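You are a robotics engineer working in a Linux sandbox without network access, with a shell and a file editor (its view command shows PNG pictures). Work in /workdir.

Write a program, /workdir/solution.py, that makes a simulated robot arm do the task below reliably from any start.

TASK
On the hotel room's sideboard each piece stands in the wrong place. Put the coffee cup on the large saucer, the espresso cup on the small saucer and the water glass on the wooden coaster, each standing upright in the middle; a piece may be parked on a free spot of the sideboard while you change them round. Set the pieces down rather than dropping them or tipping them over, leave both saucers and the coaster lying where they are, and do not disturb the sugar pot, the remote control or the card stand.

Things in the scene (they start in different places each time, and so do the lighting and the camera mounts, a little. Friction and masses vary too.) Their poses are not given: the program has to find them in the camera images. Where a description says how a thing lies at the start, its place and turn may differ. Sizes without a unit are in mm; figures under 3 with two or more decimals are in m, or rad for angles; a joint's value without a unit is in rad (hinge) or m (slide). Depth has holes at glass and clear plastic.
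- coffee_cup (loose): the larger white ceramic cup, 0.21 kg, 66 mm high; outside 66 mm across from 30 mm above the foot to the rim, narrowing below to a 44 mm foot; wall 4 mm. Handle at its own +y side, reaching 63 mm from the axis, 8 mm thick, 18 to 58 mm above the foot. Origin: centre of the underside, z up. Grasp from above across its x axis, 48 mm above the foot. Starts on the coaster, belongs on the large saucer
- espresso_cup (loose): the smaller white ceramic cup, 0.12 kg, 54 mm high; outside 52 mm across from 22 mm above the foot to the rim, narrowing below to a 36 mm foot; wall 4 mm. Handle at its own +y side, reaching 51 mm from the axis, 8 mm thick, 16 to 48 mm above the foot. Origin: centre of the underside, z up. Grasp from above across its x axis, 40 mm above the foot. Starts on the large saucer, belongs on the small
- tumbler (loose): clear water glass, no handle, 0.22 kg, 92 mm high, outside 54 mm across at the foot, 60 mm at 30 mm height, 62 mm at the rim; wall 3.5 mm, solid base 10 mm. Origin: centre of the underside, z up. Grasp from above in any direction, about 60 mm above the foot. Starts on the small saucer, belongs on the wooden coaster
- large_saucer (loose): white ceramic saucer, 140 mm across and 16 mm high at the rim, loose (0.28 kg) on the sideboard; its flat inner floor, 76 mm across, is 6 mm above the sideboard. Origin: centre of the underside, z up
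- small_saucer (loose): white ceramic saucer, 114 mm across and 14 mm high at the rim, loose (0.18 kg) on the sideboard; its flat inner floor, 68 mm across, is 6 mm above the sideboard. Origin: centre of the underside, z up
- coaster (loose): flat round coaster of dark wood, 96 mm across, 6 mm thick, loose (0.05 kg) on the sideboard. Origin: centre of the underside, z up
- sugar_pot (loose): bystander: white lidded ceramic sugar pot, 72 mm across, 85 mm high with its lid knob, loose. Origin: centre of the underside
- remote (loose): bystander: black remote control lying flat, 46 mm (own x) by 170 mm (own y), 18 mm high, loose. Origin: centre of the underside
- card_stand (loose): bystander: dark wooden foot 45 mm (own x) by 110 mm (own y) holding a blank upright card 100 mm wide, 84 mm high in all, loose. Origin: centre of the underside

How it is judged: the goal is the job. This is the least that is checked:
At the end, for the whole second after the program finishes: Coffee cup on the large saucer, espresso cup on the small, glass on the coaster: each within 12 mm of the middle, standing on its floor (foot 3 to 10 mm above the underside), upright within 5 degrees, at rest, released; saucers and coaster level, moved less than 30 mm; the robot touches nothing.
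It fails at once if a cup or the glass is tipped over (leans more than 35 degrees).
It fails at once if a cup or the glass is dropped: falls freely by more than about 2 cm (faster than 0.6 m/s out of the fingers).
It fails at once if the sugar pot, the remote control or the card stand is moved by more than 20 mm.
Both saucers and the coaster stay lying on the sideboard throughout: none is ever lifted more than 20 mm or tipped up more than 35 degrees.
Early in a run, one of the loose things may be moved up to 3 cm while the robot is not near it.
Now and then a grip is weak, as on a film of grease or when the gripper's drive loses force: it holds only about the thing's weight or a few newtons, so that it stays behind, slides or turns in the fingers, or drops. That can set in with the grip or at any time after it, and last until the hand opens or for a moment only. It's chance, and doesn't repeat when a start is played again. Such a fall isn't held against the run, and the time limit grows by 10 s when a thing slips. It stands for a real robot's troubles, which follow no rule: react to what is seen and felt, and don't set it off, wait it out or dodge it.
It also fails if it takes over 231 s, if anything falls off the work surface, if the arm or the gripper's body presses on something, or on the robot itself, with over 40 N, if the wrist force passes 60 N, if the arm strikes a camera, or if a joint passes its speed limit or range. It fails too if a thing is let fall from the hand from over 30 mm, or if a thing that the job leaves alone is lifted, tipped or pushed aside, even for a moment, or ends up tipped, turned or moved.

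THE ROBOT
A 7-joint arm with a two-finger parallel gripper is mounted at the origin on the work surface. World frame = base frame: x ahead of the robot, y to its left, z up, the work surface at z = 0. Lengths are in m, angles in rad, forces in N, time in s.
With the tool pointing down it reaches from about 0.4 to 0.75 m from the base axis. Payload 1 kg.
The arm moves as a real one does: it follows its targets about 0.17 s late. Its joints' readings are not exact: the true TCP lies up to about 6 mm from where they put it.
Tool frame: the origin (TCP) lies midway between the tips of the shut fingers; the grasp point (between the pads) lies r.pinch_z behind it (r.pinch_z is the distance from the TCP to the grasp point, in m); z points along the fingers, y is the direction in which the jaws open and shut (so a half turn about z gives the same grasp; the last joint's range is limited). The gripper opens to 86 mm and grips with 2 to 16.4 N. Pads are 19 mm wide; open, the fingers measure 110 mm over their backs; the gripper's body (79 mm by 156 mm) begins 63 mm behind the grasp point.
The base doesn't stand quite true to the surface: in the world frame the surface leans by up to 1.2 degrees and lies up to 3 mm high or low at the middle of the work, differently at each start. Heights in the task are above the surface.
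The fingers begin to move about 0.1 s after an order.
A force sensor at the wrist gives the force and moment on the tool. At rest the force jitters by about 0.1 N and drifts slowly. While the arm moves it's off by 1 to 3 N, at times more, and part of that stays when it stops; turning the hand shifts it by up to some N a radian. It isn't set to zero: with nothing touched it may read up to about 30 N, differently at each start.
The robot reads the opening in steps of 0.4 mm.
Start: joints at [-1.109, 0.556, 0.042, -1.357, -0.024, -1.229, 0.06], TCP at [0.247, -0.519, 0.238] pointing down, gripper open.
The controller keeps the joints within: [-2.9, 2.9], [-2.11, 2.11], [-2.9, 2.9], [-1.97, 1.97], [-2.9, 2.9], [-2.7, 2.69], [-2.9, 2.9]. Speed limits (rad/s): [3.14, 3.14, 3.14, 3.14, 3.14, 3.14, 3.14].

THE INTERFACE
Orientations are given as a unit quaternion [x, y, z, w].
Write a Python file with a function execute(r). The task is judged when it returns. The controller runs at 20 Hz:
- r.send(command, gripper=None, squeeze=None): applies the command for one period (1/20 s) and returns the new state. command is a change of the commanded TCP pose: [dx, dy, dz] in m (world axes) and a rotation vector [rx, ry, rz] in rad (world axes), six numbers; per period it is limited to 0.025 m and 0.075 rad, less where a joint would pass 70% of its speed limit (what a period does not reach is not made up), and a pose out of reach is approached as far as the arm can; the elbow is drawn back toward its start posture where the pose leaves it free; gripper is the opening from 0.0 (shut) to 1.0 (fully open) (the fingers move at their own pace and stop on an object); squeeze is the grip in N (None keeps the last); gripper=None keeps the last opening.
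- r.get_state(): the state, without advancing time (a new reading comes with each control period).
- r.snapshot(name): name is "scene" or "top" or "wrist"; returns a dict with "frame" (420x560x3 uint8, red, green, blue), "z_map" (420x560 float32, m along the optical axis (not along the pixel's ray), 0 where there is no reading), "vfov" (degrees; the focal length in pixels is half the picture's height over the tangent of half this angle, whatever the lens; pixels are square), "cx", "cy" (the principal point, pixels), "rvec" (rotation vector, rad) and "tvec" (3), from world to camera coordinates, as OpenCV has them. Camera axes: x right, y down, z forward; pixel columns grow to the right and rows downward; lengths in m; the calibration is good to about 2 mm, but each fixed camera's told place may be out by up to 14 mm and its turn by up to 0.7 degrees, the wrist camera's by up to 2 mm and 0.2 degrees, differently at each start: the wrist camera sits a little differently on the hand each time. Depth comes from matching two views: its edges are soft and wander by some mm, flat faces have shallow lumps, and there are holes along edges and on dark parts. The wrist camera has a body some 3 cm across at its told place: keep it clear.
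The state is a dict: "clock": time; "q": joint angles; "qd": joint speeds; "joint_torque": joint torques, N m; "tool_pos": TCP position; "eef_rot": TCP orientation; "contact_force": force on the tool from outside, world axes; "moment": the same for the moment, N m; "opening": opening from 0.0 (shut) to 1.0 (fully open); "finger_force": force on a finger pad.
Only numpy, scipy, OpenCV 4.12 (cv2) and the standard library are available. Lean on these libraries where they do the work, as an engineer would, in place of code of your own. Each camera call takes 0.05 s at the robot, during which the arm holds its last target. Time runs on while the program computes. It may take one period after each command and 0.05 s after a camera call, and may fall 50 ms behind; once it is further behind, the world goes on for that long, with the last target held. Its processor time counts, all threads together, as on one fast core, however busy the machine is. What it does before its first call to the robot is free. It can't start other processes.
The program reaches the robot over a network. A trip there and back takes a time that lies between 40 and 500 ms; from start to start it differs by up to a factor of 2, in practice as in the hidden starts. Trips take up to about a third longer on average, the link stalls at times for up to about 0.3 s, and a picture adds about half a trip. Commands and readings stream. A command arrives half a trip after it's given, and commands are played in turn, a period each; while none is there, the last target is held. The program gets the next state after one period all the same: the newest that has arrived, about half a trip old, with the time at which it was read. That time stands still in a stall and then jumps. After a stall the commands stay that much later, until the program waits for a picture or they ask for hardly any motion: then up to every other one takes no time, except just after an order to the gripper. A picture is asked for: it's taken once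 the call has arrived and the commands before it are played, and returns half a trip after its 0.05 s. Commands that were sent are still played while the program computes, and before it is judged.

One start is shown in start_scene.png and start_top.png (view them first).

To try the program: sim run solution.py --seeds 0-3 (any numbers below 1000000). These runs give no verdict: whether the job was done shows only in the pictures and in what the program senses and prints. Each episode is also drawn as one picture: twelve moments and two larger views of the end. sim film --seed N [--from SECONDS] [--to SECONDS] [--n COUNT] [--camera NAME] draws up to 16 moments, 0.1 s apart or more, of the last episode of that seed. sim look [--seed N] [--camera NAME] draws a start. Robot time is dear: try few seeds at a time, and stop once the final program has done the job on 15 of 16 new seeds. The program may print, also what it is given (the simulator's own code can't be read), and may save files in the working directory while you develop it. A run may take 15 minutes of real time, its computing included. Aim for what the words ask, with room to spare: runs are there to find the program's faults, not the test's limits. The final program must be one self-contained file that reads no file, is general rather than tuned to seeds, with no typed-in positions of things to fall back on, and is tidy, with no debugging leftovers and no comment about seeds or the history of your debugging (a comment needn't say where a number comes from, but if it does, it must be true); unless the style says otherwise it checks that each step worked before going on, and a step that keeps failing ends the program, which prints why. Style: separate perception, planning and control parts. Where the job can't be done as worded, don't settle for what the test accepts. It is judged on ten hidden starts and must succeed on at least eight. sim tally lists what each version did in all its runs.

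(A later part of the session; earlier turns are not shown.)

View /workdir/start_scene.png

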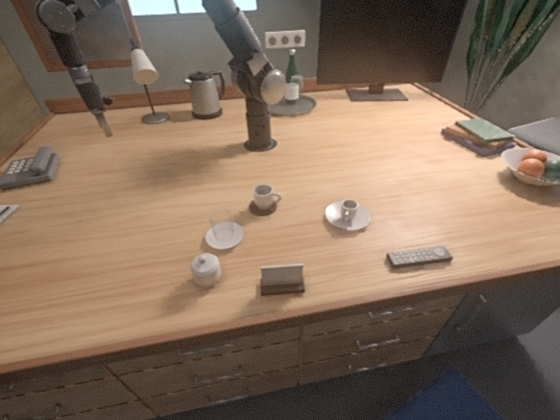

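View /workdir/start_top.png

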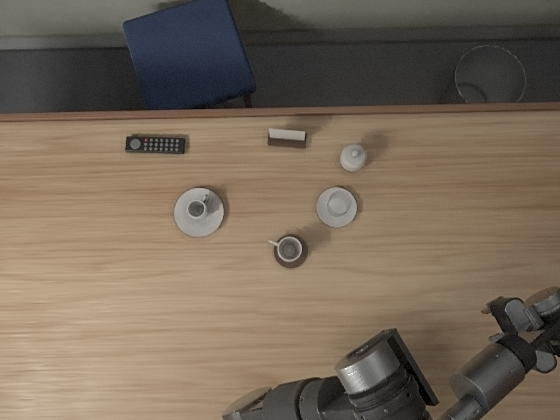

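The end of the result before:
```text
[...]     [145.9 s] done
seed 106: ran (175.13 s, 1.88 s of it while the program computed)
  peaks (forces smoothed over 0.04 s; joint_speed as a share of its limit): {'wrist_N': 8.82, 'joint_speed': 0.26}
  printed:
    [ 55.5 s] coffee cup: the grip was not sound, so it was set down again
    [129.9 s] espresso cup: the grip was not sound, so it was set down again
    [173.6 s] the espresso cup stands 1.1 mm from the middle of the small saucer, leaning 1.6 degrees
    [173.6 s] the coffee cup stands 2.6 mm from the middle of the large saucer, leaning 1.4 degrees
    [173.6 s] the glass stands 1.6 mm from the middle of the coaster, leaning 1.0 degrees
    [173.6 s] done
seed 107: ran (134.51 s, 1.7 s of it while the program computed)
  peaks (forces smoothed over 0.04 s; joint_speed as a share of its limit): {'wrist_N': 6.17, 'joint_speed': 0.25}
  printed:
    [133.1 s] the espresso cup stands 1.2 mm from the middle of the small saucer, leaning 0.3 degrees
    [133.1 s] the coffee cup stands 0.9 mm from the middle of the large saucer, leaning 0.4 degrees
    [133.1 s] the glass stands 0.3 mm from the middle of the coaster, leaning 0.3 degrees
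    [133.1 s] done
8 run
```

```bash
cd /workdir; grep -A9 "^seed 103: ran" V1.txt; cat > ends.py <<'E'
import sys,re,cv2,numpy as np
ps=re.findall(r'seed (\d+) drawn, picture: (\S+)',open(sys.argv[1]).read()); ims=[]
for s,p in ps:
    im=cv2.imread(p); a=cv2.resize(im[0:225,0:300][40:200,40:280],None,fx=2,fy=2,interpolation=cv2.INTER_CUBIC); b=cv2.resize(im[450:675,900:1200][40:200,40:280],None,fx=2,fy=2,interpolation=cv2.INTER_CUBIC)
    x=np.hstack([a,b]).copy(); cv2.putText(x,s,(5,25),0,.9,(0,255,255),2); ims.append(x)
cv2.imwrite('a.png',np.vstack([np.hstack(ims[i:i+2]) for i in range(0,len(ims),2)]))
E
python3 ends.py V1.txt; cp $(grep "seed 103 drawn" V1.txt | awk '{print $NF}') b.png
```

View /workdir/a.png

View /workdir/b.png

```text
seed 103: ran (172.57 s, 1.81 s of it while the program computed)
  peaks (forces smoothed over 0.04 s; joint_speed as a share of its limit): {'wrist_N': 6.02, 'joint_speed': 0.27}
  printed:
    [ 21.6 s] espresso cup to a free spot
    [ 51.7 s] coffee cup to the large saucer
    [100.1 s] glass to the coaster
    [132.0 s] espresso cup to the small saucer
    [171.0 s] the espresso cup stands 1.1 mm from the middle of the small saucer, leaning 0.9 degrees
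    [171.0 s] the coffee cup stands 0.7 mm from the middle of the large saucer, leaning 0.9 degrees
    [171.0 s] the glass stands 1.2 mm from the middle of the coaster, leaning 0.8 degrees
```

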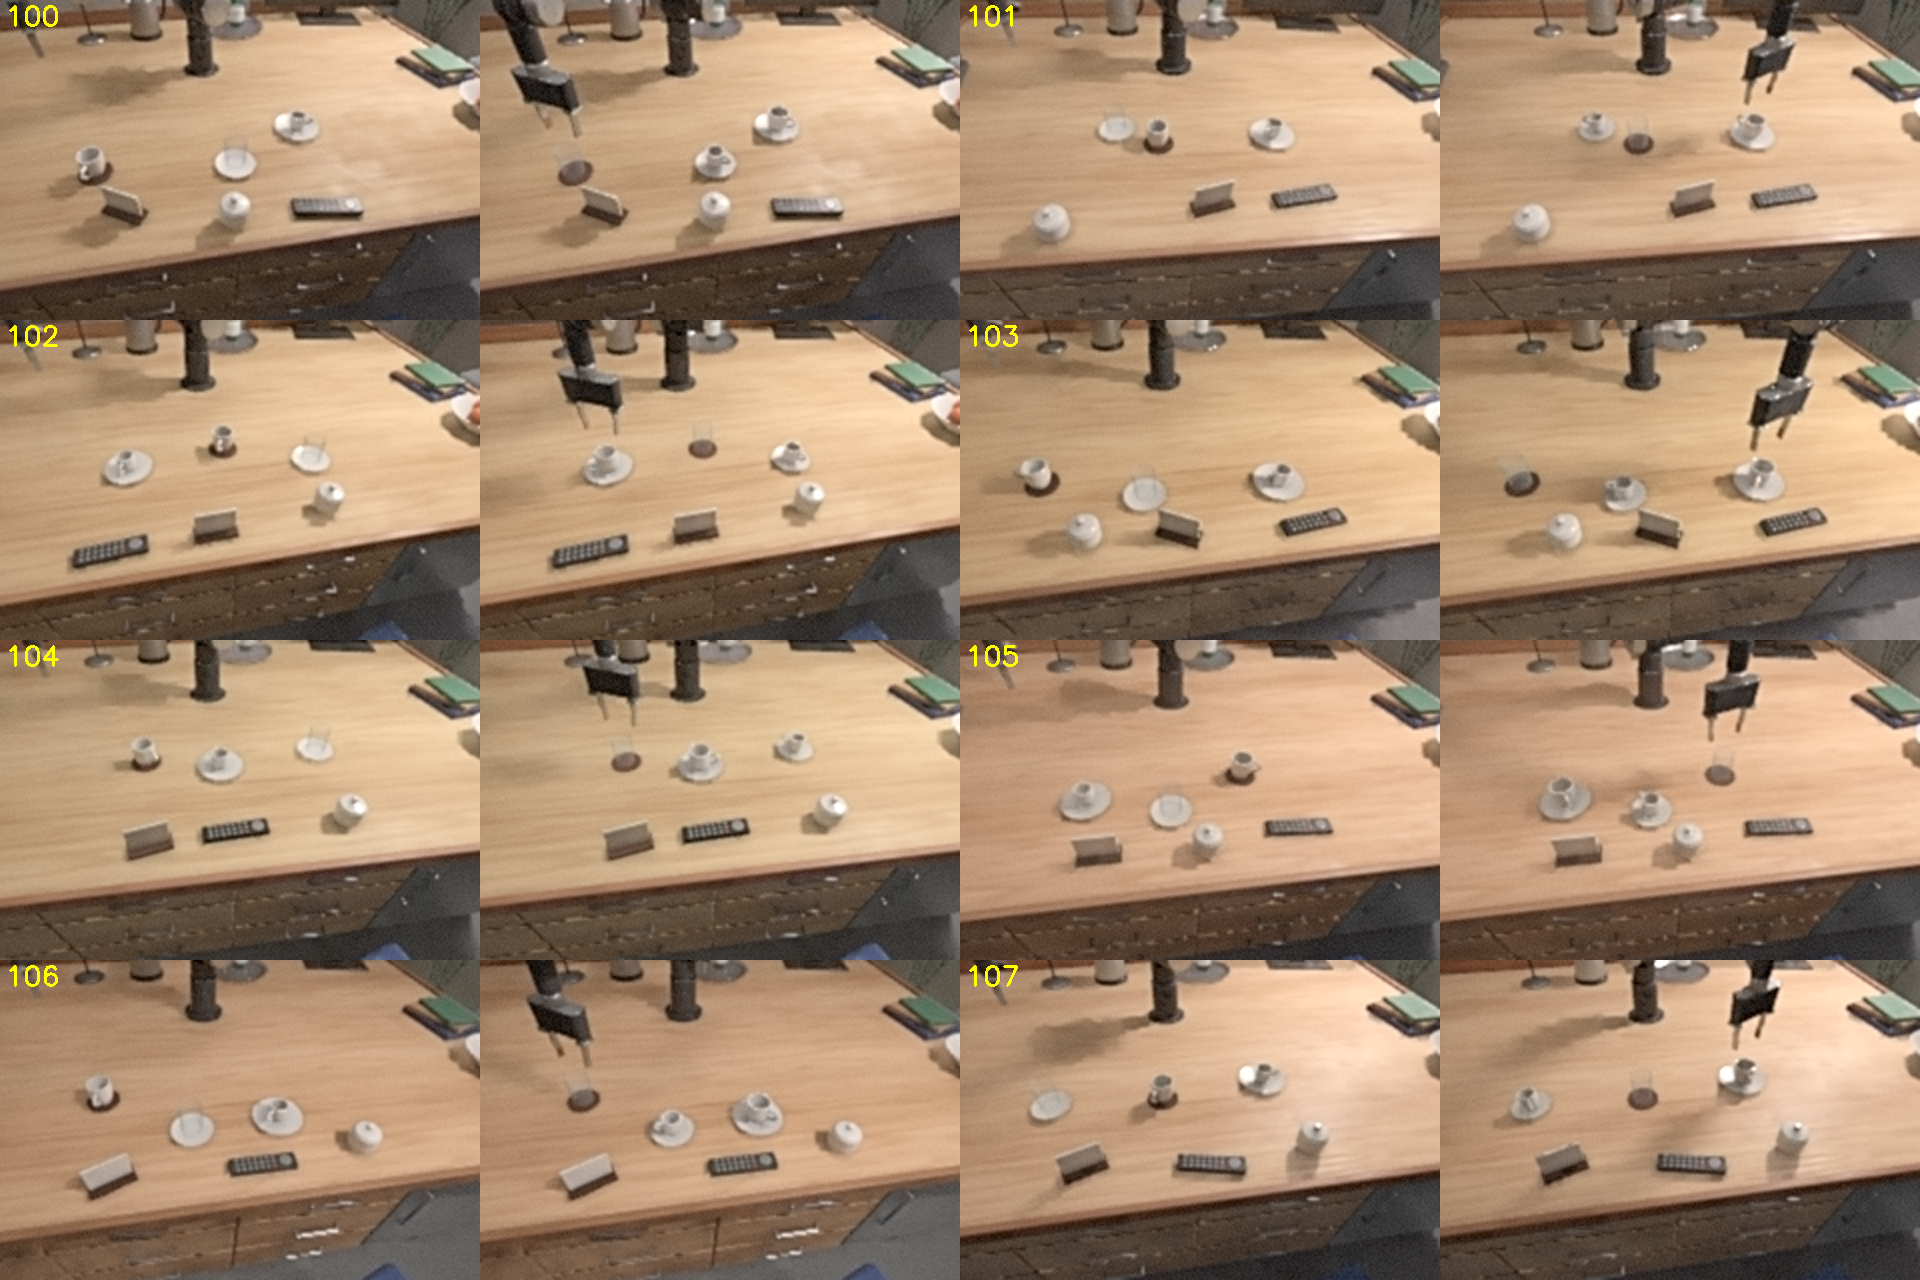

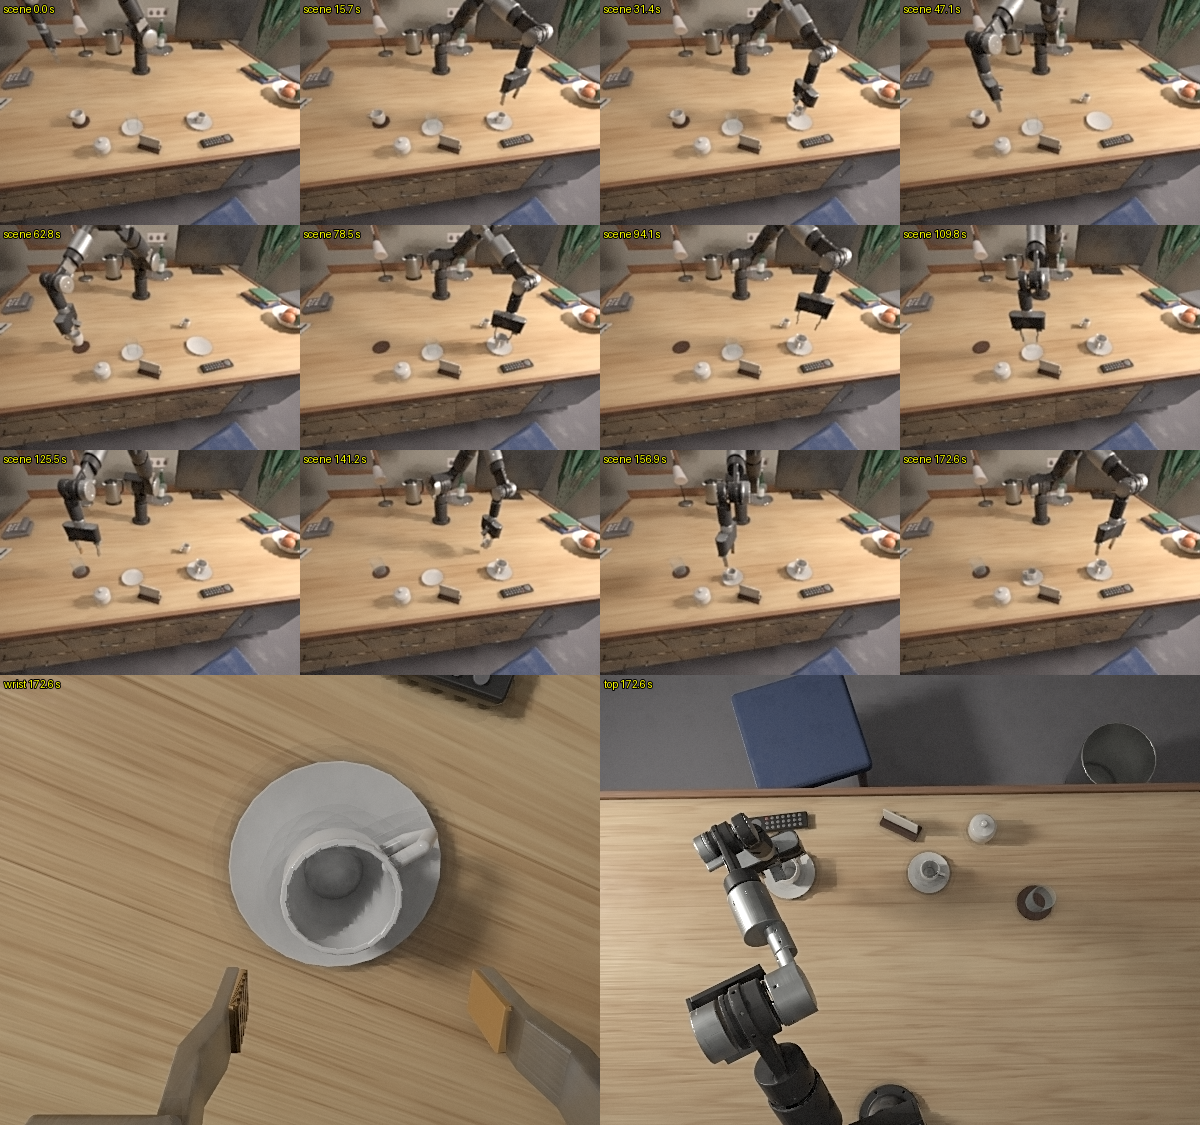

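```bash
cd /workdir; sim film --seed 103 --from 73 --to 92 --n 16 --camera wrist | tail -1; cp $(ls -t pics/part_* | head -1) a.png; sim film --seed 106 --from 49 --to 55 --n 8 --camera wrist >/dev/null; cp $(ls -t pics/part_* | head -1) b.png; sim film --seed 106 --from 120 --to 129 --n 8 --camera wrist >/dev/null; python3 -c "
import cv2,numpy as np,glob,os
p=max(glob.glob('pics/part_*'),key=os.path.getmtime); cv2.imwrite('b.png',np.vstack([cv2.imread('b.png'),cv2.imread(p)]))"
```

View /workdir/a.png

View /workdir/b.png

```text
picture: /workdir/pics/part_5_103.png
```

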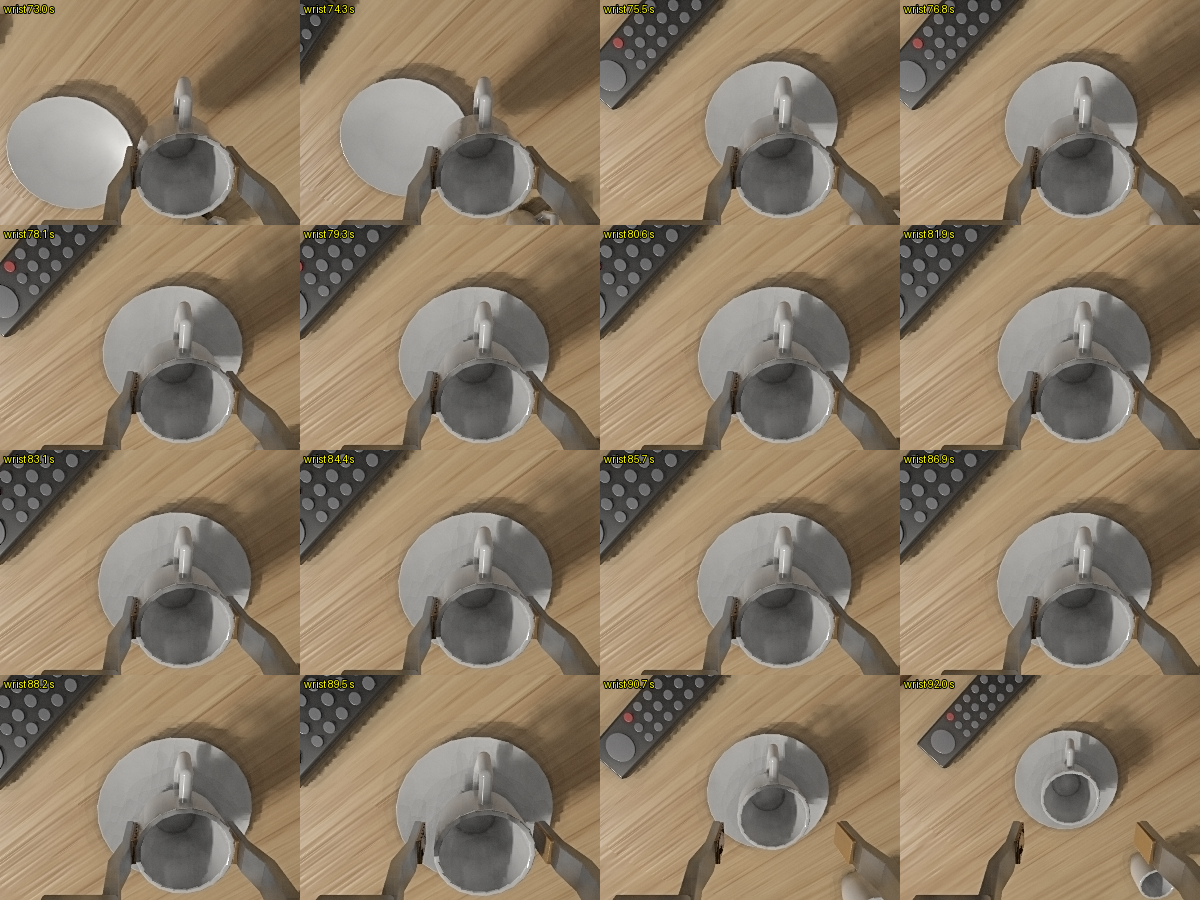

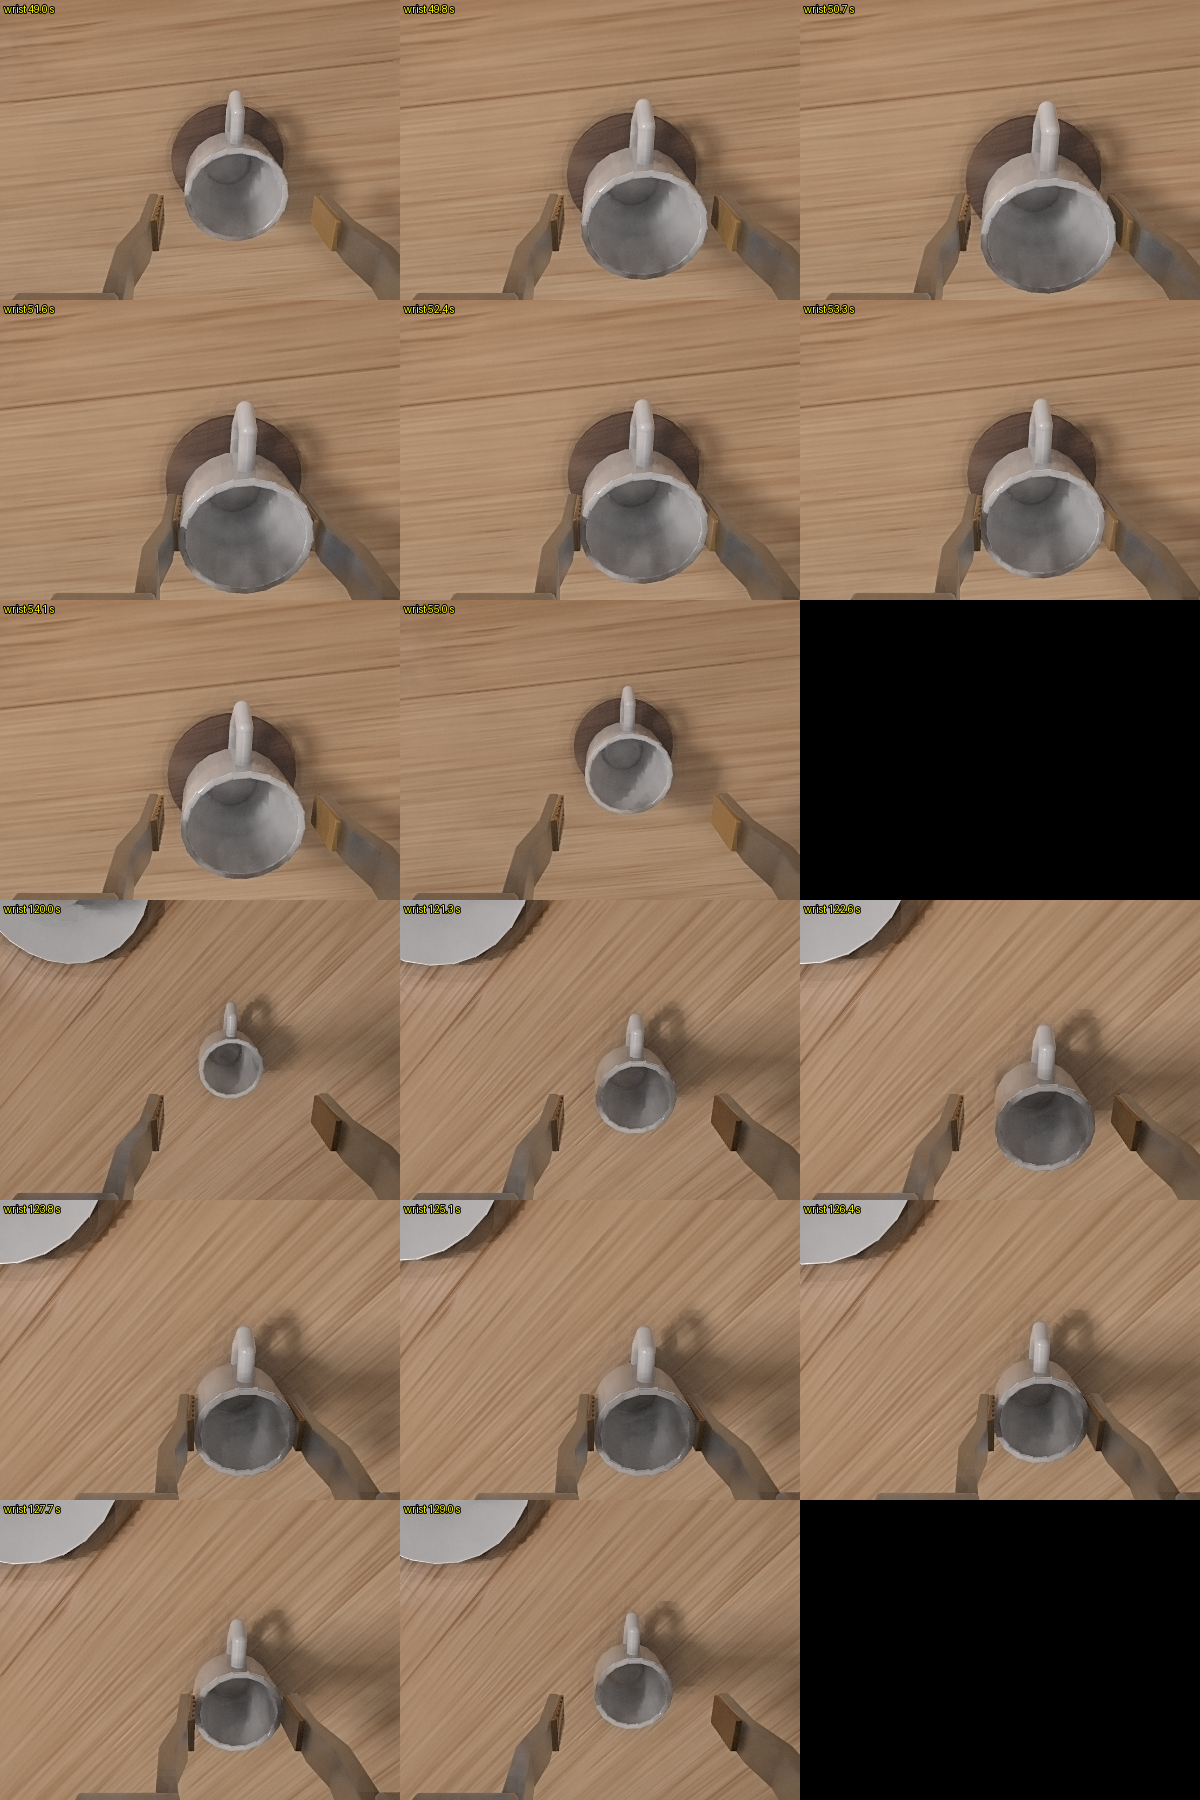

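```bash
cd /workdir; sim run solution.py --seeds 108-115 > V2.txt; grep -v drawn V2.txt | grep -vE "(cup|glass) to (a|the) " | cut -c1-140; python3 ends.py V2.txt
```

View /workdir/a.png

```text
seed 108: ran (132.57 s, 1.38 s of it while the program computed)
  peaks (forces smoothed over 0.04 s; joint_speed as a share of its limit): {'wrist_N': 5.58, 'joint_speed': 0.27}
  printed:
    [131.2 s] the espresso cup stands 0.6 mm from the middle of the small saucer, leaning 1.5 degrees
    [131.2 s] the coffee cup stands 1.4 mm from the middle of the large saucer, leaning 1.9 degrees
    [131.2 s] the glass stands 2.0 mm from the middle of the coaster, leaning 1.4 degrees
    [131.2 s] done
seed 109: ran (140.17 s, 1.62 s of it while the program computed)
  peaks (forces smoothed over 0.04 s; joint_speed as a share of its limit): {'wrist_N': 6.01, 'joint_speed': 0.26}
  printed:
    [138.7 s] the espresso cup stands 0.3 mm from the middle of the small saucer, leaning 1.2 degrees
    [138.7 s] the coffee cup stands 1.0 mm from the middle of the large saucer, leaning 1.2 degrees
    [138.7 s] the glass stands 1.5 mm from the middle of the coaster, leaning 1.5 degrees
    [138.7 s] done
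seed 110: ran (139.0 s, 1.51 s of it while the program computed)
  peaks (forces smoothed over 0.04 s; joint_speed as a share of its limit): {'wrist_N': 6.36, 'joint_speed': 0.29}
  printed:
    [137.5 s] the espresso cup stands 2.3 mm from the middle of the small saucer, leaning 2.1 degrees
    [137.5 s] the coffee cup stands 2.6 mm from the middle of the large saucer, leaning 1.6 degrees
    [137.5 s] the glass stands 1.4 mm from the middle of the coaster, leaning 1.2 degrees
    [137.5 s] done
seed 111: ran (155.65 s, 1.42 s of it while the program computed)
  peaks (forces smoothed over 0.04 s; joint_speed as a share of its limit): {'wrist_N': 6.16, 'joint_speed': 0.29}
  printed:
    [154.1 s] the espresso cup stands 0.4 mm from the middle of the small saucer, leaning 0.7 degrees
    [154.1 s] the coffee cup stands 0.9 mm from the middle of the large saucer, leaning 0.4 degrees
    [154.1 s] the glass stands 1.8 mm from the middle of the coaster, leaning 0.8 degrees
    [154.1 s] done
seed 112: ran (141.0 s, 1.43 s of it while the program computed)
  peaks (forces smoothed over 0.04 s; joint_speed as a share of its limit): {'wrist_N': 6.83, 'joint_speed': 0.22}
  printed:
    [139.5 s] the espresso cup stands 0.9 mm from the middle of the small saucer, leaning 1.2 degrees
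    [139.5 s] the coffee cup stands 0.9 mm from the middle of the large saucer, leaning 1.1 degrees
    [139.5 s] the glass stands 1.7 mm from the middle of the coaster, leaning 1.2 degrees
    [139.5 s] done
seed 113: ran (162.97 s, 1.62 s of it while the program computed)
  peaks (forces smoothed over 0.04 s; joint_speed as a share of its limit): {'wrist_N': 9.08, 'joint_speed': 0.21}
  printed:
    [ 91.8 s] glass: the grip is weak
    [161.5 s] the espresso cup stands 0.2 mm from the middle of the small saucer, leaning 0.2 degrees
    [161.5 s] the coffee cup stands 0.9 mm from the middle of the large saucer, leaning 0.5 degrees
    [161.5 s] the glass stands 1.5 mm from the middle of the coaster, leaning 0.2 degrees
    [161.5 s] done
seed 114: ran (135.42 s, 1.61 s of it while the program computed)
  peaks (forces smoothed over 0.04 s; joint_speed as a share of its limit): {'wrist_N': 5.6, 'joint_speed': 0.26}
  printed:
    [134.0 s] the espresso cup stands 1.1 mm from the middle of the small saucer, leaning 1.8 degrees
    [134.0 s] the coffee cup stands 1.4 mm from the middle of the large saucer, leaning 1.3 degrees
    [134.0 s] the glass stands 0.4 mm from the middle of the coaster, leaning 1.1 degrees
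    [134.0 s] done
seed 115: ran (149.27 s, 1.42 s of it while the program computed)
  peaks (forces smoothed over 0.04 s; joint_speed as a share of its limit): {'wrist_N': 5.9, 'joint_speed': 0.18}
  printed:
    [147.7 s] the espresso cup stands 0.7 mm from the middle of the small saucer, leaning 0.4 degrees
    [147.7 s] the coffee cup stands 0.2 mm from the middle of the large saucer, leaning 0.9 degrees
    [147.7 s] the glass stands 1.1 mm from the middle of the coaster, leaning 0.5 degrees
    [147.7 s] done
8 run
```

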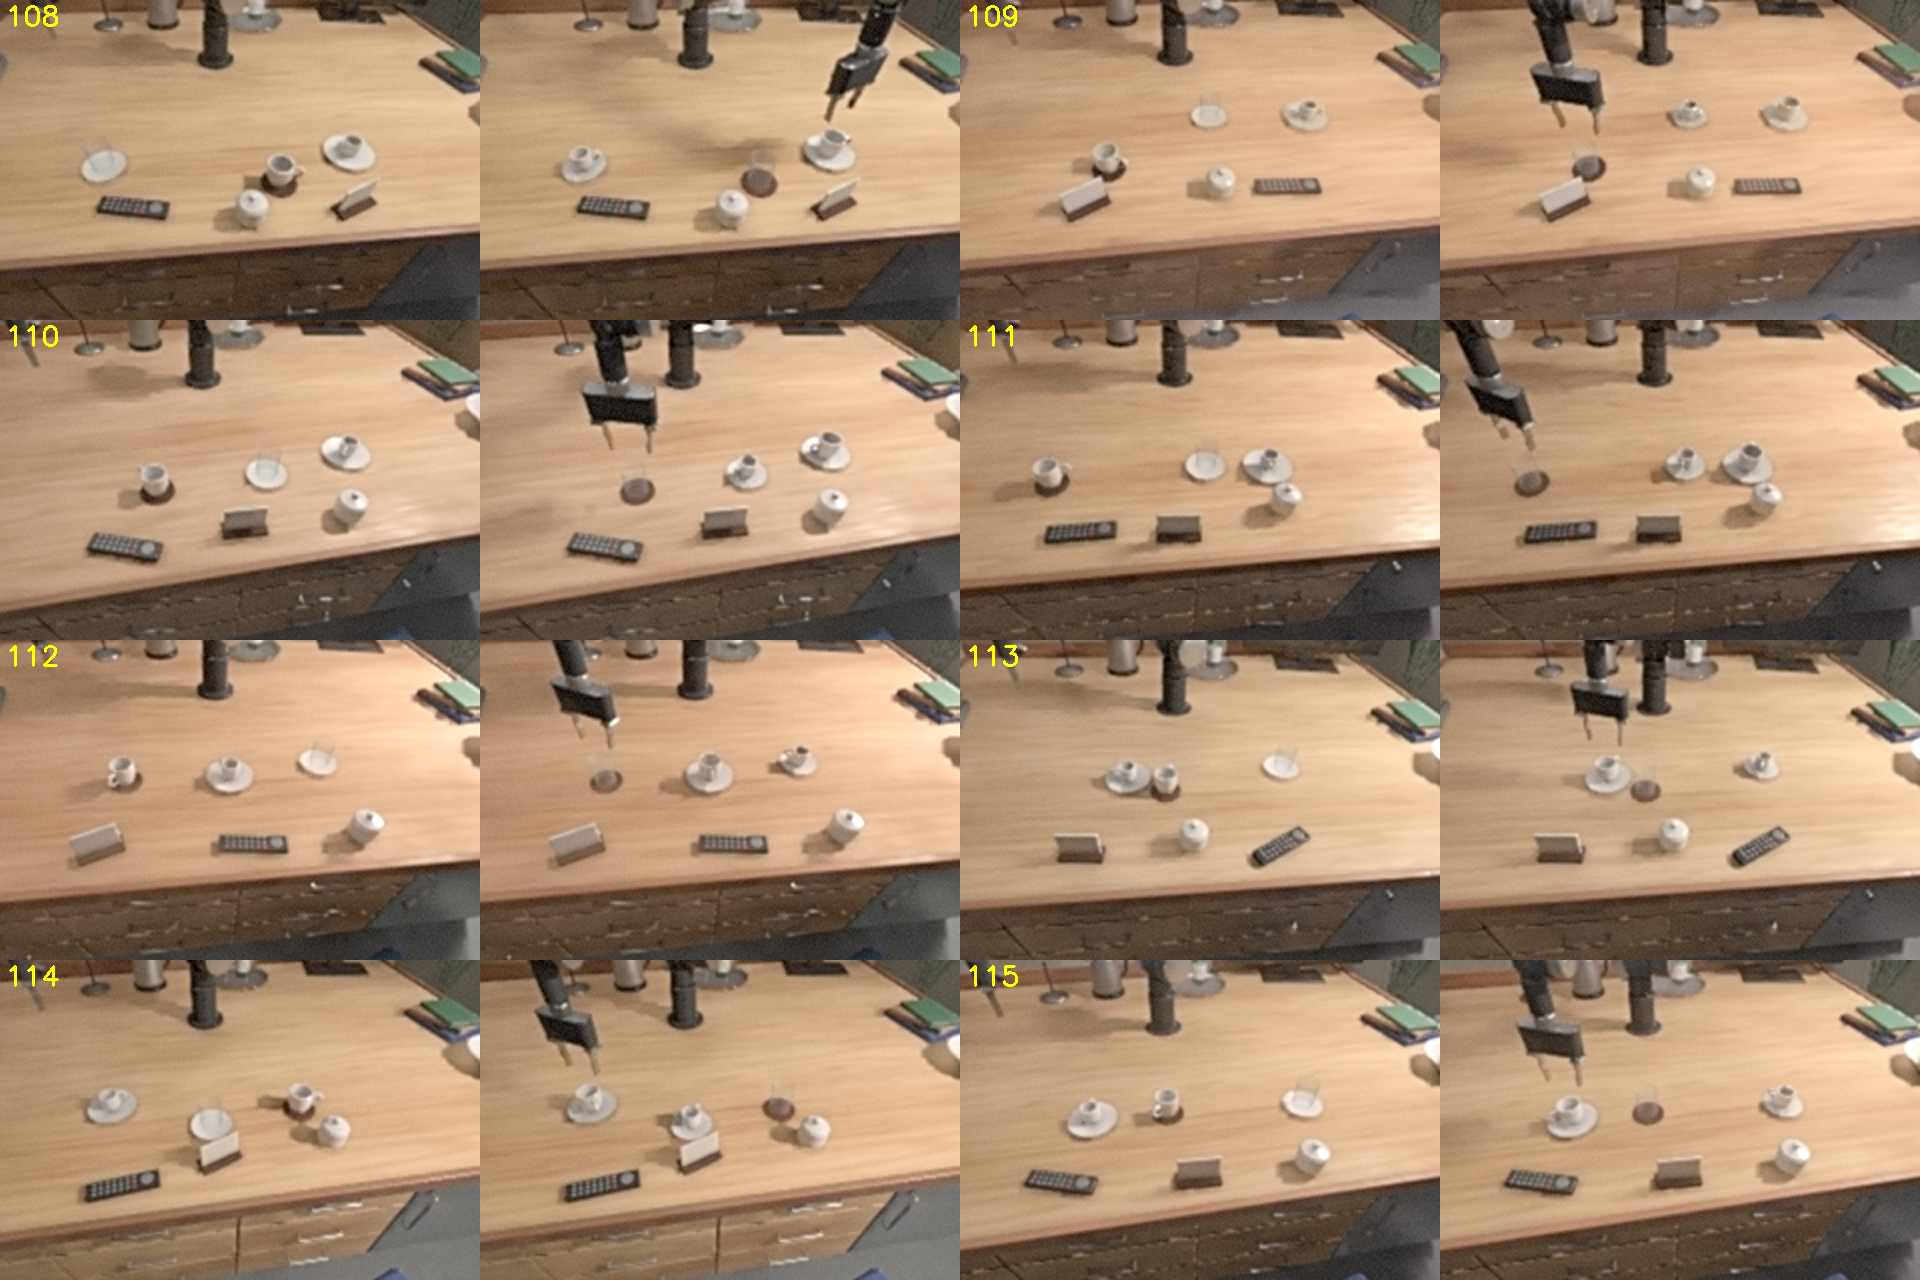

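```bash
cd /workdir; sim tally | cut -c1-170 | tail -30; rm -rf data keep dev*.py old.py off*.py probe*.py faults.py suffix.py show.py routes.py ends.py lib.py [abc].png w?.png A.txt B.txt __pycache__; grep -nE "seed|open\(|pickle" solution.py; ls
```

```text
version 1, probe.py: 6 runs, on seeds 0-5; peak wrist force 0 N, highest fall 0 mm, largest shift of a thing to be left alone 0 mm
version 2, probe2.py: 2 runs, on seeds 0-1; peak wrist force 10 N, highest fall 0 mm, largest shift of a thing to be left alone 0 mm
version 3, dev.py: 2 runs, on seeds 0-1; peak wrist force 24 N, highest fall 0 mm, largest shift of a thing to be left alone 0 mm
version 4, devA.py: 1 runs, on seeds 2; peak wrist force 15 N, highest fall 4 mm, largest shift of a thing to be left alone 6 mm
version 5, devB.py: 1 runs, on seeds 3; peak wrist force 6 N, highest fall 12 mm, largest shift of a thing to be left alone 14 mm
version 6, devA.py: 1 runs, on seeds 2; peak wrist force 2 N, highest fall 15 mm, largest shift of a thing to be left alone 0 mm
version 7, devB.py: 1 runs, on seeds 3; peak wrist force 6 N, highest fall 25 mm, largest shift of a thing to be left alone 0 mm
version 8, devA.py: 1 runs, on seeds 4; peak wrist force 19 N, highest fall 15 mm, largest shift of a thing to be left alone 5 mm
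version 9, dev.py: 4 runs, on seeds 5-8; peak wrist force 6 N, highest fall 0 mm, largest shift of a thing to be left alone 0 mm
version 10, devB.py: 1 runs, on seeds 10; peak wrist force 14 N, highest fall 21 mm, largest shift of a thing to be left alone 4 mm
version 11, devA.py: 1 runs, on seeds 9; peak wrist force 6 N, highest fall 0 mm, largest shift of a thing to be left alone 2 mm
version 12, solution.py as it stands: 16 runs, on seeds 100-115; peak wrist force 9 N, highest fall 0 mm, largest shift of a thing to be left alone 0 mm
V1.txt
V2.txt
pics
solution.py
start_scene.png
start_top.png
```

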